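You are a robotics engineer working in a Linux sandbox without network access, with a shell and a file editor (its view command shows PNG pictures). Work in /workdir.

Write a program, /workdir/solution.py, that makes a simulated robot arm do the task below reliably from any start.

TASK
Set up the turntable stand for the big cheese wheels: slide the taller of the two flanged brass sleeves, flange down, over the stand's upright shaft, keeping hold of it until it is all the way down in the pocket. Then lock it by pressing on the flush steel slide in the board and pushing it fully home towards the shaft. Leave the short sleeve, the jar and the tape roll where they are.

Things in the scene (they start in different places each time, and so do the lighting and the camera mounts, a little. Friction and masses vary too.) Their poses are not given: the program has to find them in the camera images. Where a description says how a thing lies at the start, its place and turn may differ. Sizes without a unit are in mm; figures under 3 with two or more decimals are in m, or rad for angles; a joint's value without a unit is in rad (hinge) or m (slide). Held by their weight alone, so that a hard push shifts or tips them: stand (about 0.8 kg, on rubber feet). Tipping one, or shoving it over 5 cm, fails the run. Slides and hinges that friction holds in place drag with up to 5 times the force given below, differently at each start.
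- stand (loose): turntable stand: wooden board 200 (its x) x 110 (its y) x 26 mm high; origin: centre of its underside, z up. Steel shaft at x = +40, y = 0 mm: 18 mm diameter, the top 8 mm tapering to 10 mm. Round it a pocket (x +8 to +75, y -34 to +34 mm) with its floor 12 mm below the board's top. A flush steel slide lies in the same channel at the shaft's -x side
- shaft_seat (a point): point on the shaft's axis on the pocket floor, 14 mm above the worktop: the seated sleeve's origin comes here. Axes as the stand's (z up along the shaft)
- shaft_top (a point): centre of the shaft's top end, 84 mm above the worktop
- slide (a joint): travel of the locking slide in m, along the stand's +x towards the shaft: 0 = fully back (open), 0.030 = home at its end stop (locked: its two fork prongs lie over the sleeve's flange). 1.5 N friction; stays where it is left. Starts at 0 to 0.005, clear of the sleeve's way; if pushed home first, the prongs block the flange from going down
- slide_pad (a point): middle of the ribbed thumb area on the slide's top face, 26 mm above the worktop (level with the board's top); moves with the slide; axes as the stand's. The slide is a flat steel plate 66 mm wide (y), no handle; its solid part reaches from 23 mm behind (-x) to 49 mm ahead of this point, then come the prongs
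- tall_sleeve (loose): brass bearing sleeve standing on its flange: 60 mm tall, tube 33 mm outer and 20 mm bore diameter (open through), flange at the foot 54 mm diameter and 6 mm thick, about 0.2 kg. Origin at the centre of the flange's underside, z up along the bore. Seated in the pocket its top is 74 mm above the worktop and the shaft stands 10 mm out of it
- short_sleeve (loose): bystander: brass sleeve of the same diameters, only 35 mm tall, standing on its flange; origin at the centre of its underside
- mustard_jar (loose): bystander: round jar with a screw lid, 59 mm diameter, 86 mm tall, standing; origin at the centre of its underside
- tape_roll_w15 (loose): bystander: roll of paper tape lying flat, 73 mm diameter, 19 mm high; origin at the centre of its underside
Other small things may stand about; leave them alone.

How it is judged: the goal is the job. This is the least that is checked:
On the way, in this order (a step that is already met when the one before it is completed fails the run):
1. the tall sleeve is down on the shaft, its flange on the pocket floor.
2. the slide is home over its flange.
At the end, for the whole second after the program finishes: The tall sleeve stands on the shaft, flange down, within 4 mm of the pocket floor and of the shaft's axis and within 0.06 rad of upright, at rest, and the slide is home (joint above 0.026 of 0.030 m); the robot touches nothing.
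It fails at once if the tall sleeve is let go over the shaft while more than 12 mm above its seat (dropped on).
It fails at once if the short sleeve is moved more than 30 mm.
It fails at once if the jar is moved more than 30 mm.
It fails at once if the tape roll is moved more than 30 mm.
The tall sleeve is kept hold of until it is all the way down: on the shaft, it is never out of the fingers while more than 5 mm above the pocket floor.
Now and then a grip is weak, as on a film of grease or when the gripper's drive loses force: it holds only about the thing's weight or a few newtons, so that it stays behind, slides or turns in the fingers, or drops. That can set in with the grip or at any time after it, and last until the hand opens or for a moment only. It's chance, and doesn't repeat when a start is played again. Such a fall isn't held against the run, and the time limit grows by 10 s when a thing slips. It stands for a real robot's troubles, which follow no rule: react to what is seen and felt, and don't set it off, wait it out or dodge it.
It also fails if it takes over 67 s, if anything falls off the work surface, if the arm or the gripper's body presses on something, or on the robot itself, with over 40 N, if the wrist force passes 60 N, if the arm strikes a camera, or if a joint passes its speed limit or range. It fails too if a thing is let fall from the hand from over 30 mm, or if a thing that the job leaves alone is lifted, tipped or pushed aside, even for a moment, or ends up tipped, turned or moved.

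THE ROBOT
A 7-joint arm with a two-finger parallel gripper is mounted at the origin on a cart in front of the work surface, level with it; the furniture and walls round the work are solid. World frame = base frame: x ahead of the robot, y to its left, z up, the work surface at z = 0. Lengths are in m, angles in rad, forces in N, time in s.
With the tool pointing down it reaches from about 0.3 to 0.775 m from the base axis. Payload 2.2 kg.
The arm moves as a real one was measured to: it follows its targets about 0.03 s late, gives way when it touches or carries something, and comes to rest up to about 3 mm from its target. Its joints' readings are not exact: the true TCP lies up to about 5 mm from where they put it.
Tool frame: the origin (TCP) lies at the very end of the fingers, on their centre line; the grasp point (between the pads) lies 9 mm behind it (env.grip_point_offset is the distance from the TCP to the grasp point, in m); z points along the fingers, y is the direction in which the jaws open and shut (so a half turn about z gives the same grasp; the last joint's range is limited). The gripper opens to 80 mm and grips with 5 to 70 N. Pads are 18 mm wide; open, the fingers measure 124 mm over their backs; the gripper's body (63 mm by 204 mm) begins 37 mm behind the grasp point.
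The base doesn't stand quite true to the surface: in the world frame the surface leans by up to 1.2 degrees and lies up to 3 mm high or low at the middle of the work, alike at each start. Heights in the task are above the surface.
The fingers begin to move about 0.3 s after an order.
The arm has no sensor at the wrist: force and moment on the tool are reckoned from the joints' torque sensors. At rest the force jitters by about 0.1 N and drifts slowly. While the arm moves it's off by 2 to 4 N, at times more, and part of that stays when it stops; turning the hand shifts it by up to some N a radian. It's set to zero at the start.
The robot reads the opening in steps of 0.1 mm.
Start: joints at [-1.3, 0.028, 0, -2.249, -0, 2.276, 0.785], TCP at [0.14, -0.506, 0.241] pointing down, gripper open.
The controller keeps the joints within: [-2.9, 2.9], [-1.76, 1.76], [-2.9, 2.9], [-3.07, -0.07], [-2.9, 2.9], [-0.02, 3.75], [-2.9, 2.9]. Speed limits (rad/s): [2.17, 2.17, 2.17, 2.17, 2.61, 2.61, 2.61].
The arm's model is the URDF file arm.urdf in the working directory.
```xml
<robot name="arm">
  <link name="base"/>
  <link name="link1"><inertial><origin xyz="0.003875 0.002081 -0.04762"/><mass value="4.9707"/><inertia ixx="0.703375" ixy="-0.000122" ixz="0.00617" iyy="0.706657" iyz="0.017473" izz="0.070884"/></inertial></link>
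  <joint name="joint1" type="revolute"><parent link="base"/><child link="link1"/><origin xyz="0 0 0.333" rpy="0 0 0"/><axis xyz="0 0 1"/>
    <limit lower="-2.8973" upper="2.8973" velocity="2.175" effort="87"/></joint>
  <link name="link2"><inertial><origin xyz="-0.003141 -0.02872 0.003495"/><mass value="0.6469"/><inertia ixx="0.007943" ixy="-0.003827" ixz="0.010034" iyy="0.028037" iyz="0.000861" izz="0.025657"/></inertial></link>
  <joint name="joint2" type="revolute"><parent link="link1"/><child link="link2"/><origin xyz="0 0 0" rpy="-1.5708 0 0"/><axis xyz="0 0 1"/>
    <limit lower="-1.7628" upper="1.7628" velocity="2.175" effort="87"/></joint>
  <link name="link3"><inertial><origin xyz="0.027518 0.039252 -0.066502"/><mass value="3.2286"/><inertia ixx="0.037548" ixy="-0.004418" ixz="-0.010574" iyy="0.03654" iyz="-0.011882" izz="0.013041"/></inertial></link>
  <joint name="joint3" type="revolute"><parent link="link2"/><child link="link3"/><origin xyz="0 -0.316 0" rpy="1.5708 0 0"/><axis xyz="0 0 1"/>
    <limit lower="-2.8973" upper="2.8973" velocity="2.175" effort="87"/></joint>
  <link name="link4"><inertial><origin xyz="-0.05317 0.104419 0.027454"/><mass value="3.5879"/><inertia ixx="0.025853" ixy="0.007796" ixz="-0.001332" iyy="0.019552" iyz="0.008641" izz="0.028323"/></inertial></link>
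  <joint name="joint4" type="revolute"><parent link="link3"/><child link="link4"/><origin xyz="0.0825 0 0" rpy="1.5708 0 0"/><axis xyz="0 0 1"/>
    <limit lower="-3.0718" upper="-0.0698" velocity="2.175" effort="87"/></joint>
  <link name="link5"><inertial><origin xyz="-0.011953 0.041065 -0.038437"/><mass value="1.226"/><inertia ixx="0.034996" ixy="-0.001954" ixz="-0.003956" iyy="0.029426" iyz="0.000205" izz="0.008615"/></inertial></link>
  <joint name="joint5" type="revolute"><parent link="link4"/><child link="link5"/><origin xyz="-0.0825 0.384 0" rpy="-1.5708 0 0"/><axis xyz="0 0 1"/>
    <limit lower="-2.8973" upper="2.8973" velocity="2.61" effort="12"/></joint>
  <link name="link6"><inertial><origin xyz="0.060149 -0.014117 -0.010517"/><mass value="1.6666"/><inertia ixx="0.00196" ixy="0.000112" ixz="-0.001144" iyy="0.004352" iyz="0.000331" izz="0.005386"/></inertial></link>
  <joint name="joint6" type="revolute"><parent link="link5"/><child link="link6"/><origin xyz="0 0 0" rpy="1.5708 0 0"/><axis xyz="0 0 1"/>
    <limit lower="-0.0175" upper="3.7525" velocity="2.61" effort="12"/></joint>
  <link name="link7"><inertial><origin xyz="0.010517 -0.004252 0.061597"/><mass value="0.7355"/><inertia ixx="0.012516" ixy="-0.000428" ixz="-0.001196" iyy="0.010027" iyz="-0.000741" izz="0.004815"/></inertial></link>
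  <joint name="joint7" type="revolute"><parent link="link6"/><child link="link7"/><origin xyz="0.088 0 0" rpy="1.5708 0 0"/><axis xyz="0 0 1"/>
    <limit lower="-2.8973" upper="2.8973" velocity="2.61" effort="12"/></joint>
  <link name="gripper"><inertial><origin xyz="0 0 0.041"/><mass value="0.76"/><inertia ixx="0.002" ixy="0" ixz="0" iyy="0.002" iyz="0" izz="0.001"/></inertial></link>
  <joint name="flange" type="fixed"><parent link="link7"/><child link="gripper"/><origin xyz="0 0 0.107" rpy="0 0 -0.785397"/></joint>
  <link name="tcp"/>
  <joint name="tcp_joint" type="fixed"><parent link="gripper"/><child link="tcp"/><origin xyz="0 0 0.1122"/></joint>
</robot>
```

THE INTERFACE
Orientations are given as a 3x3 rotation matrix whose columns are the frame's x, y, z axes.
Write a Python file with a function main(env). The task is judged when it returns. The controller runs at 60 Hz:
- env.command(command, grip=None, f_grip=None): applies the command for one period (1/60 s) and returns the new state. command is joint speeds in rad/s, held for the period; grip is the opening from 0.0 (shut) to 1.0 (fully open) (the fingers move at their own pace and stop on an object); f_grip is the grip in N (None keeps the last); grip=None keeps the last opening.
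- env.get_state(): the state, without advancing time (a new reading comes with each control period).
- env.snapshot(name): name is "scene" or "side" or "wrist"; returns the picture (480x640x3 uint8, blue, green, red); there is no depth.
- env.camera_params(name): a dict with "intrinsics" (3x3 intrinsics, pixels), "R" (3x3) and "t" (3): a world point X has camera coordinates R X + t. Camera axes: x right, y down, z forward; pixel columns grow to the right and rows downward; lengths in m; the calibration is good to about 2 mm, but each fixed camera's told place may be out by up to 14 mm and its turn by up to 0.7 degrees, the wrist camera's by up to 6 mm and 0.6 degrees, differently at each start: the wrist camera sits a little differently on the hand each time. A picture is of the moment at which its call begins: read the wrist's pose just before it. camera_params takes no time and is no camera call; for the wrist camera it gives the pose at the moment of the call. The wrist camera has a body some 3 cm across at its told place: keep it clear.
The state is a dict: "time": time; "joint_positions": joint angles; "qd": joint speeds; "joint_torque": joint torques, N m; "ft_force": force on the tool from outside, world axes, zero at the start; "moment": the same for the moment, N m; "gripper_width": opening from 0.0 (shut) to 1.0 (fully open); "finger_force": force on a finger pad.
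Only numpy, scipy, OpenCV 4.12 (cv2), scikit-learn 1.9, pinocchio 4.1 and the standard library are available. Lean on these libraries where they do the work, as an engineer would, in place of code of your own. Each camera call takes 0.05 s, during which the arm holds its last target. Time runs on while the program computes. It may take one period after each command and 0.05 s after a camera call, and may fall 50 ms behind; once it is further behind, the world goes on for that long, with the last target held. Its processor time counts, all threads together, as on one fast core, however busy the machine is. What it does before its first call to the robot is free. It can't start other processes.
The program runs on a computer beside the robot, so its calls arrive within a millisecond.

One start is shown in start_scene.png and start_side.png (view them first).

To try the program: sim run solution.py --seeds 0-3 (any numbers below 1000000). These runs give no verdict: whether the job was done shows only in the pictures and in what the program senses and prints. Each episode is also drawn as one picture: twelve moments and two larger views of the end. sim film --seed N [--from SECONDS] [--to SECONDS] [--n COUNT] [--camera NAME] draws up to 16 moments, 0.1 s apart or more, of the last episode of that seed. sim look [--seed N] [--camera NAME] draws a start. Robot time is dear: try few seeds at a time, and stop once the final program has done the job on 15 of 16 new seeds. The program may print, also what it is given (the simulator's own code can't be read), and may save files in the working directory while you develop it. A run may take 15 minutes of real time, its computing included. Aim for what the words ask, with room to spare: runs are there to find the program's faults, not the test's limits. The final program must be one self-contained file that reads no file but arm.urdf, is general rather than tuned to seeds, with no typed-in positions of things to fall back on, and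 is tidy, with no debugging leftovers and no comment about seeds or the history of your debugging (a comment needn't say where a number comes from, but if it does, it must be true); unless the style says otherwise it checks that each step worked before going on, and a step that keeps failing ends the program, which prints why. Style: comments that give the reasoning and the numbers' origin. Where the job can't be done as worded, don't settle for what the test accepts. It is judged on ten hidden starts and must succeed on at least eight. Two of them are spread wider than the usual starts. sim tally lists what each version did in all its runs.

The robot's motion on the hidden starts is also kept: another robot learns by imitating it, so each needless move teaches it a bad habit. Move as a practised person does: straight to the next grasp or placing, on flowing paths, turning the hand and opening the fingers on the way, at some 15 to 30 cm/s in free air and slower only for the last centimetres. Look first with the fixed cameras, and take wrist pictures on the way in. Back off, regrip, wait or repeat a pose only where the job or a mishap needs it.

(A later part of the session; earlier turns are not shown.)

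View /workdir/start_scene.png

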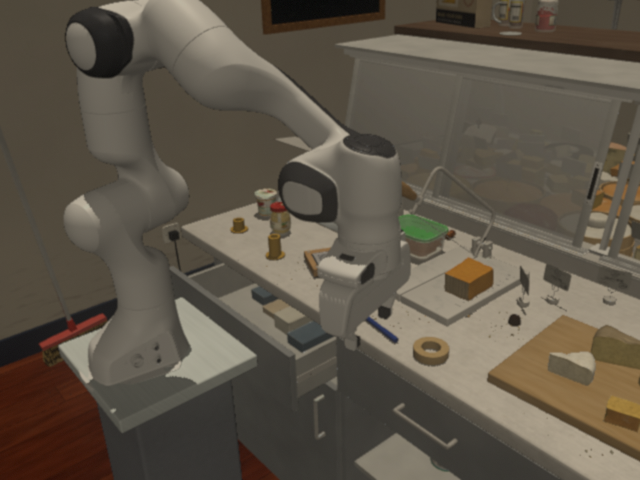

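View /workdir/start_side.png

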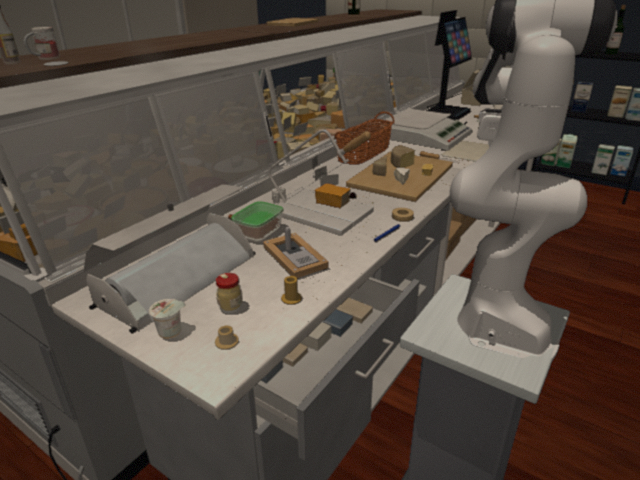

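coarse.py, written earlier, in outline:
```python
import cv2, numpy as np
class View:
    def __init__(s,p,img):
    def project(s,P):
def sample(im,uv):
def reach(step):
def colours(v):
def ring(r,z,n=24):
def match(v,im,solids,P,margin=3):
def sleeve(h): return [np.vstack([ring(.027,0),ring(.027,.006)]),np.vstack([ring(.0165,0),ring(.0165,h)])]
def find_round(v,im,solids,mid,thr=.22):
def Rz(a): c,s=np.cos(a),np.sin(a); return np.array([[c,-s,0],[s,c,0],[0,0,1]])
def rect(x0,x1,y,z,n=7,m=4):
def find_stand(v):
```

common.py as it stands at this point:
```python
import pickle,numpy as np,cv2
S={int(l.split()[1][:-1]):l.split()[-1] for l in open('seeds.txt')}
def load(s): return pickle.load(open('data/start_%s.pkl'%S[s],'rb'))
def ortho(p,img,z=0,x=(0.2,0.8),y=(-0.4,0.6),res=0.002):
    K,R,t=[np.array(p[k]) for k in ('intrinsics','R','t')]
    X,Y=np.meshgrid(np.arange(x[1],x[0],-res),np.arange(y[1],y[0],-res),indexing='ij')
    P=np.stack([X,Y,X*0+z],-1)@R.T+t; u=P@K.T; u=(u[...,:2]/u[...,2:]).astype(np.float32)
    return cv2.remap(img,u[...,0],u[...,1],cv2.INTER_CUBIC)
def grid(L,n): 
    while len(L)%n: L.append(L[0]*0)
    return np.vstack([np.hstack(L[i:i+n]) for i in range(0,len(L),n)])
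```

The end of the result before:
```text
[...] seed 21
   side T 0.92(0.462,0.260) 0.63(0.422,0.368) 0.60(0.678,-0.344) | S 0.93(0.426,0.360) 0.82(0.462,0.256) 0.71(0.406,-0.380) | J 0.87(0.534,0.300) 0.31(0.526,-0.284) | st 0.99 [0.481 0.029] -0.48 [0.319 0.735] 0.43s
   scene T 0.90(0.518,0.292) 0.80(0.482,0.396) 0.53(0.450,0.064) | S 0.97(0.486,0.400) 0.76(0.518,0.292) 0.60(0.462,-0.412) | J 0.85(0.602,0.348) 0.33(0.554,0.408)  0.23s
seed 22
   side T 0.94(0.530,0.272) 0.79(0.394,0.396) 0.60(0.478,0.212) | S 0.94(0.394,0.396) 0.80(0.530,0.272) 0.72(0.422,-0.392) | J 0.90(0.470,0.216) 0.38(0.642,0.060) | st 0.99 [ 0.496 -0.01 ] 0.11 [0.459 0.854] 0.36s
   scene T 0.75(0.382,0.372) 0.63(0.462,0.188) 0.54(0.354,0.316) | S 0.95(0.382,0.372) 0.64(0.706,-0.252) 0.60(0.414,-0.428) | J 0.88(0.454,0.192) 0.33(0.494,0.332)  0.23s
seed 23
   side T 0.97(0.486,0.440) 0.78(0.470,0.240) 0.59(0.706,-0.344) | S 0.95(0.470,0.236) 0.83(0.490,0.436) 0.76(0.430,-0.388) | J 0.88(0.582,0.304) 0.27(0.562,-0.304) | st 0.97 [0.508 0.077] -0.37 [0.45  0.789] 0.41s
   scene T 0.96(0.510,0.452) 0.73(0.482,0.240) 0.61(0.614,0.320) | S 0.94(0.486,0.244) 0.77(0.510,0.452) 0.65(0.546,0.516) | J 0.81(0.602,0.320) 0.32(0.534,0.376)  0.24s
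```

```bash
cd /workdir; cat > proto.py <<'E'
import sys; sys.path.insert(0,'/workdir')
from coarse import *
import pinocchio as pin, pickle, hashlib
DT=1/60
class Arm:
    def __init__(s,env):
        s.env=env; s.m=pin.buildModelFromUrdf('arm.urdf'); s.d=s.m.createData(); s.f=s.m.getFrameId('tcp')
        s.st=env.get_state(); s.q=s.st['joint_positions'].copy(); T=s.fk(s.q)
        s.pose=np.r_[T.translation,np.arctan2(T.rotation[1,0],T.rotation[0,0])]; s.log=[]; s.grip=1;s.fg=40
    def fk(s,q): pin.framesForwardKinematics(s.m,s.d,q); return s.d.oMf[s.f].copy()
    def step(s,pose):
        q=s.q.copy(); R=Rz(pose[3])@np.diag([1,-1,-1.])
        for _ in range(2):
            T=s.fk(q); J=pin.computeFrameJacobian(s.m,s.d,q,s.f,pin.LOCAL_WORLD_ALIGNED)
            e=np.r_[pose[:3]-T.translation,pin.log3(R@T.rotation.T)]
            q+=np.linalg.solve(np.vstack([J,np.eye(7)[2]]),np.r_[e,-q[2]])
        s.st=s.env.command((q-s.q)/DT,s.grip,s.fg); s.q=q; s.pose=pose.copy()
        s.log.append((s.st,q,pose.copy(),s.fk(s.st['joint_positions']).homogeneous))
    def go(s,p,T,bulge=0,cb=None):
        a=s.pose.copy(); n=int(T*60)
        for i in range(1,n+1):
            u=i/n; u=u**3*(10-15*u+6*u*u); s.step(a+(np.array(p)-a)*u+np.r_[bulge*4*u*(1-u),0,0,0])
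            if cb and cb(i/n,i): break
    def wait(s,T): s.go(s.pose,T)
def main(env):
    A=Arm(env); pics=[]
    def pic(tag):
        st=env.get_state(); p=env.camera_params('wrist'); pics.append((tag,st,A.fk(st['joint_positions']).homogeneous,p,env.snapshot('wrist')))
    v=View(env.camera_params('side'),env.snapshot('side')); colours(v)
    h=hashlib.md5(v.t.tobytes()).hexdigest()[:6]
    P=find_round(v,v.warm,sleeve(.06),.02)[0][1]; _,S,a,_=find_stand(v)
    A.go([P[0],P[1],.17,a],5,.12,lambda u,i:pic('fly') if i in(150,200,230) else None); A.wait(.3); pic('sl17')
    w=View(*pics[-1][3:]); 
    A.go([P[0],P[1],.11,a],1); A.wait(.3); pic('sl11')
    sh=S+Rz(a)@[.04,0,0]
    A.go([P[0],P[1],.15,a],.6)
    A.go([sh[0],sh[1]+.06,.15,a],2); A.wait(.3); pic('st_off')
    A.go([sh[0],sh[1],.14,a],1); A.wait(.3); pic('st14')
    A.grip=0
    pad=S+Rz(a)@[-.056,0,0]
    A.go([pad[0],pad[1],.11,a],1.2); A.wait(.5); pic('pad11')
    pickle.dump((pics,A.log,(P,S,a)),open('data/p_%s.pkl'%h,'wb'))
E
sim run proto.py --seeds 0,5,10,20; python -c "
from common import *
L=[]
for s in (0,10):
  pics,log,_=pickle.load(open('data/p_%s.pkl'%S[s],'rb'))
  L+=[p[4] for i,p in enumerate(pics) if i not in (1,2)]
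cv2.imwrite('pics/a.png',grid(L,3))
np.set_printoptions(precision=2,suppress=True)
for st,q,p,T in log[::12]: print('%.2f'%st['time'],p[:3]*1e3,(T[:3,3]-p[:3])*1e3,st['ft_force'],(st['joint_positions']-q)*1e3,'%.1f'%(st['gripper_width']*80))
"
```

View /workdir/pics/a.png

```text
seed 0: ran (14.44 s, 0.19 s of it while the program computed)
  peaks (forces smoothed over 0.04 s; joint_speed as a share of its limit): {'wrist_N': 4.06, 'joint_speed': 0.45}
seed 5: ran (14.42 s, 0.17 s of it while the program computed)
  peaks (forces smoothed over 0.04 s; joint_speed as a share of its limit): {'wrist_N': 3.26, 'joint_speed': 0.38}
seed 10: ran (14.55 s, 0.3 s of it while the program computed)
  peaks (forces smoothed over 0.04 s; joint_speed as a share of its limit): {'wrist_N': 3.91, 'joint_speed': 0.49}
seed 20: ran (14.37 s, 0.12 s of it while the program computed)
  peaks (forces smoothed over 0.04 s; joint_speed as a share of its limit): {'wrist_N': 3.6, 'joint_speed': 0.44}
seed 0 drawn, picture: /workdir/pics/film_30_0.png
seed 5 drawn, picture: /workdir/pics/film_30_5.png
seed 10 drawn, picture: /workdir/pics/film_30_10.png
seed 20 drawn, picture: /workdir/pics/film_30_20.png
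4 run
0.37 [ 140.25 -505.17  240.45] [ 0.01 -0.02  0.01] [-0.1   0.2  -0.21] [-0.12  0.89  0.11  1.61  0.05 -2.5  -0.04] 80.0
0.57 [ 140.81 -504.46  240.39] [-0.43 -1.06  0.18] [-0.47 -0.48 -0.45] [-1.46  2.29  0.11  3.44  0.05 -1.26 -0.7 ] 80.0
0.77 [ 143.97 -500.4   240.09] [-0.95 -2.51 -0.47] [-0.74 -0.5  -0.24] [-3.46  7.57  0.38  8.66  0.04 -3.05 -3.07] 80.0
0.97 [ 151.48 -490.68  239.36] [-1.43 -3.32  0.  ] [-0.51 -0.85 -0.27] [-5.55  8.63  0.99 11.28  0.05 -4.81 -4.21] 80.0
1.17 [ 164.36 -473.69  238.08] [-1.88 -4.53 -0.06] [-1.48 -1.31 -0.48] [-8.31 11.64  1.85 14.72  0.04 -5.92 -5.85] 80.0
1.37 [ 182.89 -448.46  236.18] [-2.27 -5.62  0.17] [-2.05 -0.83  0.16] [-11.55  13.55   2.94  17.31   0.05  -7.09  -7.77] 80.0
1.57 [ 206.66 -414.63  233.64] [-2.55 -6.64  0.27] [-1.01 -1.05 -0.4 ] [-15.26  15.12   4.18  18.8    0.05  -7.37 -10.1 ] 80.0
1.77 [ 234.61 -372.33  230.46] [-2.75 -7.49  0.43] [-1.52 -0.38 -0.19] [-19.39  15.49   5.5   18.83   0.05  -7.12 -12.86] 80.0
1.97 [ 265.24 -322.15  226.69] [-2.86 -8.13  0.56] [-0.79 -0.08 -0.11] [-23.69  14.48   6.79  17.23   0.05  -6.35 -15.96] 80.0
2.17 [ 296.74 -265.04  222.4 ] [-2.9  -8.59  0.69] [-0.67 -1.98  0.32] [-27.71  11.67   7.9   14.09   0.07  -5.52 -19.03] 80.0
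2.37 [ 327.27 -202.26  217.68] [-2.8  -8.86  0.81] [-0.47 -1.57  0.56] [-30.71   7.17   8.67   9.72   0.41  -4.89 -21.55] 80.0
2.57 [ 355.07 -135.31  212.65] [-2.59 -8.92  0.98] [-0.28 -1.54  0.83] [-32.02   1.24   9.02   4.52   0.65  -4.54 -22.59] 80.0
2.77 [378.73 -65.85 207.42] [-3.67 -8.46  1.96] [-0.77 -0.91 -0.34] [-31.26 -12.13   9.08  -5.57   0.77  -4.84 -21.72] 80.0
3.02 [397.3    4.36 202.15] [ -3.61 -14.44   1.41] [-1.17 -5.38  0.54] [-42.59 -15.07   6.73 -10.8    0.8   -2.45 -31.04] 80.0
3.22 [410.31  73.52 196.95] [-2.56 -5.31  1.31] [-0.26  0.44  0.12] [-18.38 -14.15   7.31 -11.38   0.99  -0.41 -11.24] 80.0
3.42 [417.89 139.89 191.96] [-1.38 -9.33  1.19] [-0.63 -1.5  -0.53] [-26.26 -15.72   7.2  -15.03   0.99   2.62 -17.12] 80.0
3.62 [420.61 201.82 187.3 ] [-1.49 -6.62  1.07] [ 0.23 -1.07 -0.31] [-18.73 -14.69   7.19 -15.43   0.99   3.92 -10.26] 80.0
3.87 [419.47 257.86 183.09] [-0.23 -7.12  0.08] [-0.5  -2.83 -0.02] [-18.73 -11.85   6.35 -16.42   0.99   8.81  -6.83] 80.0
4.07 [415.66 306.78 179.41] [-0.87 -4.5   1.12] [-0.57 -0.38 -0.26] [-12.47 -13.2    6.13 -16.33   0.99   9.61  -6.13] 80.0
4.27 [410.47 347.7  176.34] [ 0.39 -4.85  0.15] [ 0.67 -1.04 -0.97] [-13.56  -9.72   5.84 -15.11   1.    11.52  -6.6 ] 80.0
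4.52 [405.06 380.09 173.9 ] [ 0.99 -6.02  1.21] [-1.19 -2.35  0.74] [-14.9  -13.39   5.38 -17.77   1.    11.43  -8.99] 80.0
4.72 [400.35 403.9  172.11] [-0.64 -1.1  -0.2 ] [-0.83 -1.   -0.99] [-6.21 -4.65  5.3  -8.91  0.99  9.1  -1.33] 80.0
4.92 [396.91 419.6  170.93] [ 0.42 -1.82  0.56] [ 0.27 -1.26 -0.82] [-8.18 -5.56  5.14 -8.04  0.99  7.44 -3.53] 80.0
5.12 [394.9  428.25 170.28] [-0.09 -0.39  0.1 ] [-1.1  -1.03  0.14] [-5.71 -2.84  5.03 -5.24  1.    6.87 -1.58] 80.0
5.32 [394.11 431.56 170.03] [ 0.29 -0.3   0.34] [ 0.27 -1.29 -0.54] [-5.96 -2.39  4.92 -3.78  0.99  5.67 -2.05] 80.0
5.52 [394. 432. 170.] [ 0.25 -0.17  0.28] [ 0.14 -0.57 -0.06] [-5.49 -2.04  4.66 -3.42  0.99  5.54 -1.71] 80.0
5.72 [394. 432. 170.] [ 0.33 -0.24  0.28] [-0.6  -0.74  0.19] [-5.46 -2.03  4.46 -3.4   1.    5.55 -1.71] 80.0
5.97 [394.   432.   169.21] [ 0.31 -0.27  0.96] [-0.42 -0.76  0.4 ] [-5.47 -3.22  4.45 -3.06  0.99  3.83 -1.71] 80.0
6.17 [394.   432.   158.85] [ 0.06 -0.52  4.32] [-0.59 -1.24  1.25] [-5.46 -8.22  4.45  0.93  0.99 -9.91 -1.71] 80.0
6.37 [394.   432.   138.13] [ 0.18 -0.37  3.36] [-1.28 -0.36 -0.19] [-5.46 -6.15  4.45  1.42  0.99 -9.1  -1.71] 80.0
6.57 [394.  432.  118.5] [ 0.29 -0.22  1.71] [ 0.5  -1.5  -0.19] [-5.45 -3.07  4.45  0.83  0.99 -4.64 -1.71] 80.0
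6.77 [394.   432.   110.31] [ 0.46 -0.02 -0.23] [-0.41 -1.45 -0.3 ] [-5.46  1.02  4.45  0.82  0.99  0.62 -1.71] 80.0
6.97 [394. 432. 110.] [ 0.54  0.08 -0.15] [-0.53 -1.28 -0.04] [-5.46  1.    4.45  0.91  1.    0.94 -1.71] 80.0
7.22 [394.   432.   110.01] [ 0.54  0.08 -0.15] [-0.47 -1.25 -0.22] [-5.45  1.01  4.45  0.91  0.99  0.96 -1.71] 80.0
7.42 [394.   432.   120.11] [ 1.3   0.9  -5.93] [-0.37 -1.44 -0.93] [-5.46 13.58  4.45  1.07  1.   18.09 -1.71] 80.0
7.62 [394.   432.   143.18] [ 1.28  0.84 -1.53] [-0.71 -1.66  0.38] [-5.45  4.18  4.45 -0.03  0.99 10.45 -1.71] 80.0
7.82 [394. 432. 150.] [ 0.48 -0.02  1.76] [ 0.28 -1.38 -0.82] [-5.42 -3.52  4.45 -0.74  1.    0.02 -1.71] 80.0
8.02 [395.44 428.21 150.  ] [-0.2   2.49 -0.1 ] [-0.69 -0.73  0.19] [ 0.71  4.19  2.19  6.16  1.   -1.53  4.41] 80.0
8.22 [402.63 409.21 150.  ] [-0.65  6.08 -0.72] [-2.27 -0.62 -0.39] [ 9.26 11.39 -1.15 15.93  0.99 -6.   10.88] 80.0
8.42 [417.31 370.45 150.  ] [-0.73  7.61 -0.25] [-1.05 -0.48  0.55] [14.06 12.14 -3.04 18.45  1.   -8.24 14.91] 80.0
8.62 [438.4  314.77 150.  ] [-0.94  8.41 -0.37] [-1.12 -0.61  0.31] [18.95 11.45 -5.22 16.6   1.   -7.03 18.74] 80.0
8.82 [462.97 249.89 150.  ] [-1.07  7.59 -0.19] [ 0.86 -0.71 -0.92] [20.62  7.28 -6.81 10.5   0.99 -4.39 19.47] 80.0
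9.02 [487.22 185.88 150.  ] [-1.    5.81 -0.25] [ 0.22 -1.54 -0.22] [18.63  3.44 -7.32  4.3   0.99 -1.21 17.  ] 80.0
9.22 [507.4  132.58 150.  ] [-1.8   2.95  0.37] [ 0.39 -2.01  0.04] [13.44 -3.73 -6.9  -4.76  1.    2.75 11.67] 80.0
9.42 [520.85  97.09 150.  ] [-0.86  0.77  0.29] [ 0.07 -1.79  0.44] [ 7.99 -3.68 -6.08 -5.72  0.99  6.12  5.95] 80.0
9.62 [526.87  81.18 150.  ] [ 0.18 -0.82  0.2 ] [-0.49 -1.28 -0.67] [ 3.33 -1.54 -4.77 -2.75  0.99  4.89  1.46] 80.0
9.82 [527.77  78.82 150.  ] [ 0.16 -0.47  0.31] [-1.04 -0.95  0.4 ] [ 2.38 -1.57 -3.25 -2.29  1.    4.07  0.77] 80.0
10.02 [527.77  78.82 150.  ] [ 0.1  -0.11  0.28] [-1.41 -0.85  0.67] [ 2.33 -1.51 -2.56 -2.3   1.    4.07  0.77] 80.0
10.27 [527.77  78.03 149.87] [0.12 0.55 0.42] [-1.21 -0.61  0.68] [ 3.56 -1.51 -2.56 -1.84  0.99  3.63  2.25] 80.0
10.47 [527.77  67.67 148.14] [0.57 3.32 1.17] [-0.19 -0.61 -0.33] [ 8.61 -0.45 -2.56  2.88  1.   -2.09  8.33] 80.0
10.67 [527.77  46.95 144.69] [0.47 2.56 1.4 ] [-0.51 -1.38  0.44] [ 7.31 -1.04 -2.57  3.38  0.99 -5.1   7.79] 80.0
10.87 [527.77  27.32 141.42] [0.38 0.9  0.91] [-1.19 -2.17 -0.04] [ 4.26 -0.74 -2.57  2.14  0.99 -3.41  4.71] 80.0
11.07 [527.77  19.12 140.05] [ 0.44 -0.84  0.66] [-1.11 -1.38 -1.25] [ 0.98 -0.33 -2.57  1.86  0.99 -2.5   0.79] 80.0
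11.27 [527.77  18.82 140.  ] [ 0.42 -0.23  0.65] [-0.74 -0.69 -0.87] [ 1.08 -0.33 -1.57  1.8   1.   -2.36  0.66] 80.0
11.52 [527.76  18.82 140.  ] [ 0.43 -0.24  0.65] [-0.62 -1.05 -0.88] [ 1.07 -0.33 -1.57  1.81  1.   -2.37  0.66] 80.0
11.72 [523.77  20.21 138.68] [ 2.92 -1.32  0.6 ] [ 0.63 -1.43 -0.14] [-1.85  5.97 -0.93 11.64  0.99 -7.39 -2.27] 80.0
11.92 [506.84  26.12 133.07] [ 5.64 -2.15  0.21] [ 0.04 -1.57 -0.33] [ -5.51  13.56   0.63  22.42   0.99 -12.92  -5.98] 72.4
12.12 [480.09  35.46 124.22] [ 5.56 -1.69  0.78] [ 0.48 -0.82  0.83] [ -5.53  11.7    1.08  21.82   1.   -14.69  -5.89] 52.8
12.32 [454.33  44.45 115.69] [ 3.95 -1.21  0.1 ] [-0.61 -1.98 -0.22] [-4.81  9.17  1.24 15.15  1.   -9.52 -5.06] 32.9
12.52 [439.66  49.57 110.84] [ 1.55 -0.48 -0.34] [-1.07 -0.61 -0.26] [-2.82  4.65  1.25  5.98  1.   -2.92 -2.78] 13.2
12.72 [437.13  50.45 110.  ] [ 0.77 -0.39 -0.55] [ 0.3  -0.98  0.05] [-2.4   3.28  1.24  2.67  1.    0.18 -2.06] 0.4
12.92 [437.13  50.45 110.  ] [ 0.77 -0.38 -0.55] [ 0.41 -1.24  0.38] [-2.4   3.26  1.24  2.66  1.    0.19 -2.06] 0.4
13.12 [437.13  50.45 110.  ] [ 0.78 -0.38 -0.54] [ 0.31 -1.17  0.34] [-2.4   3.27  1.24  2.67  1.    0.19 -2.06] 0.4
```

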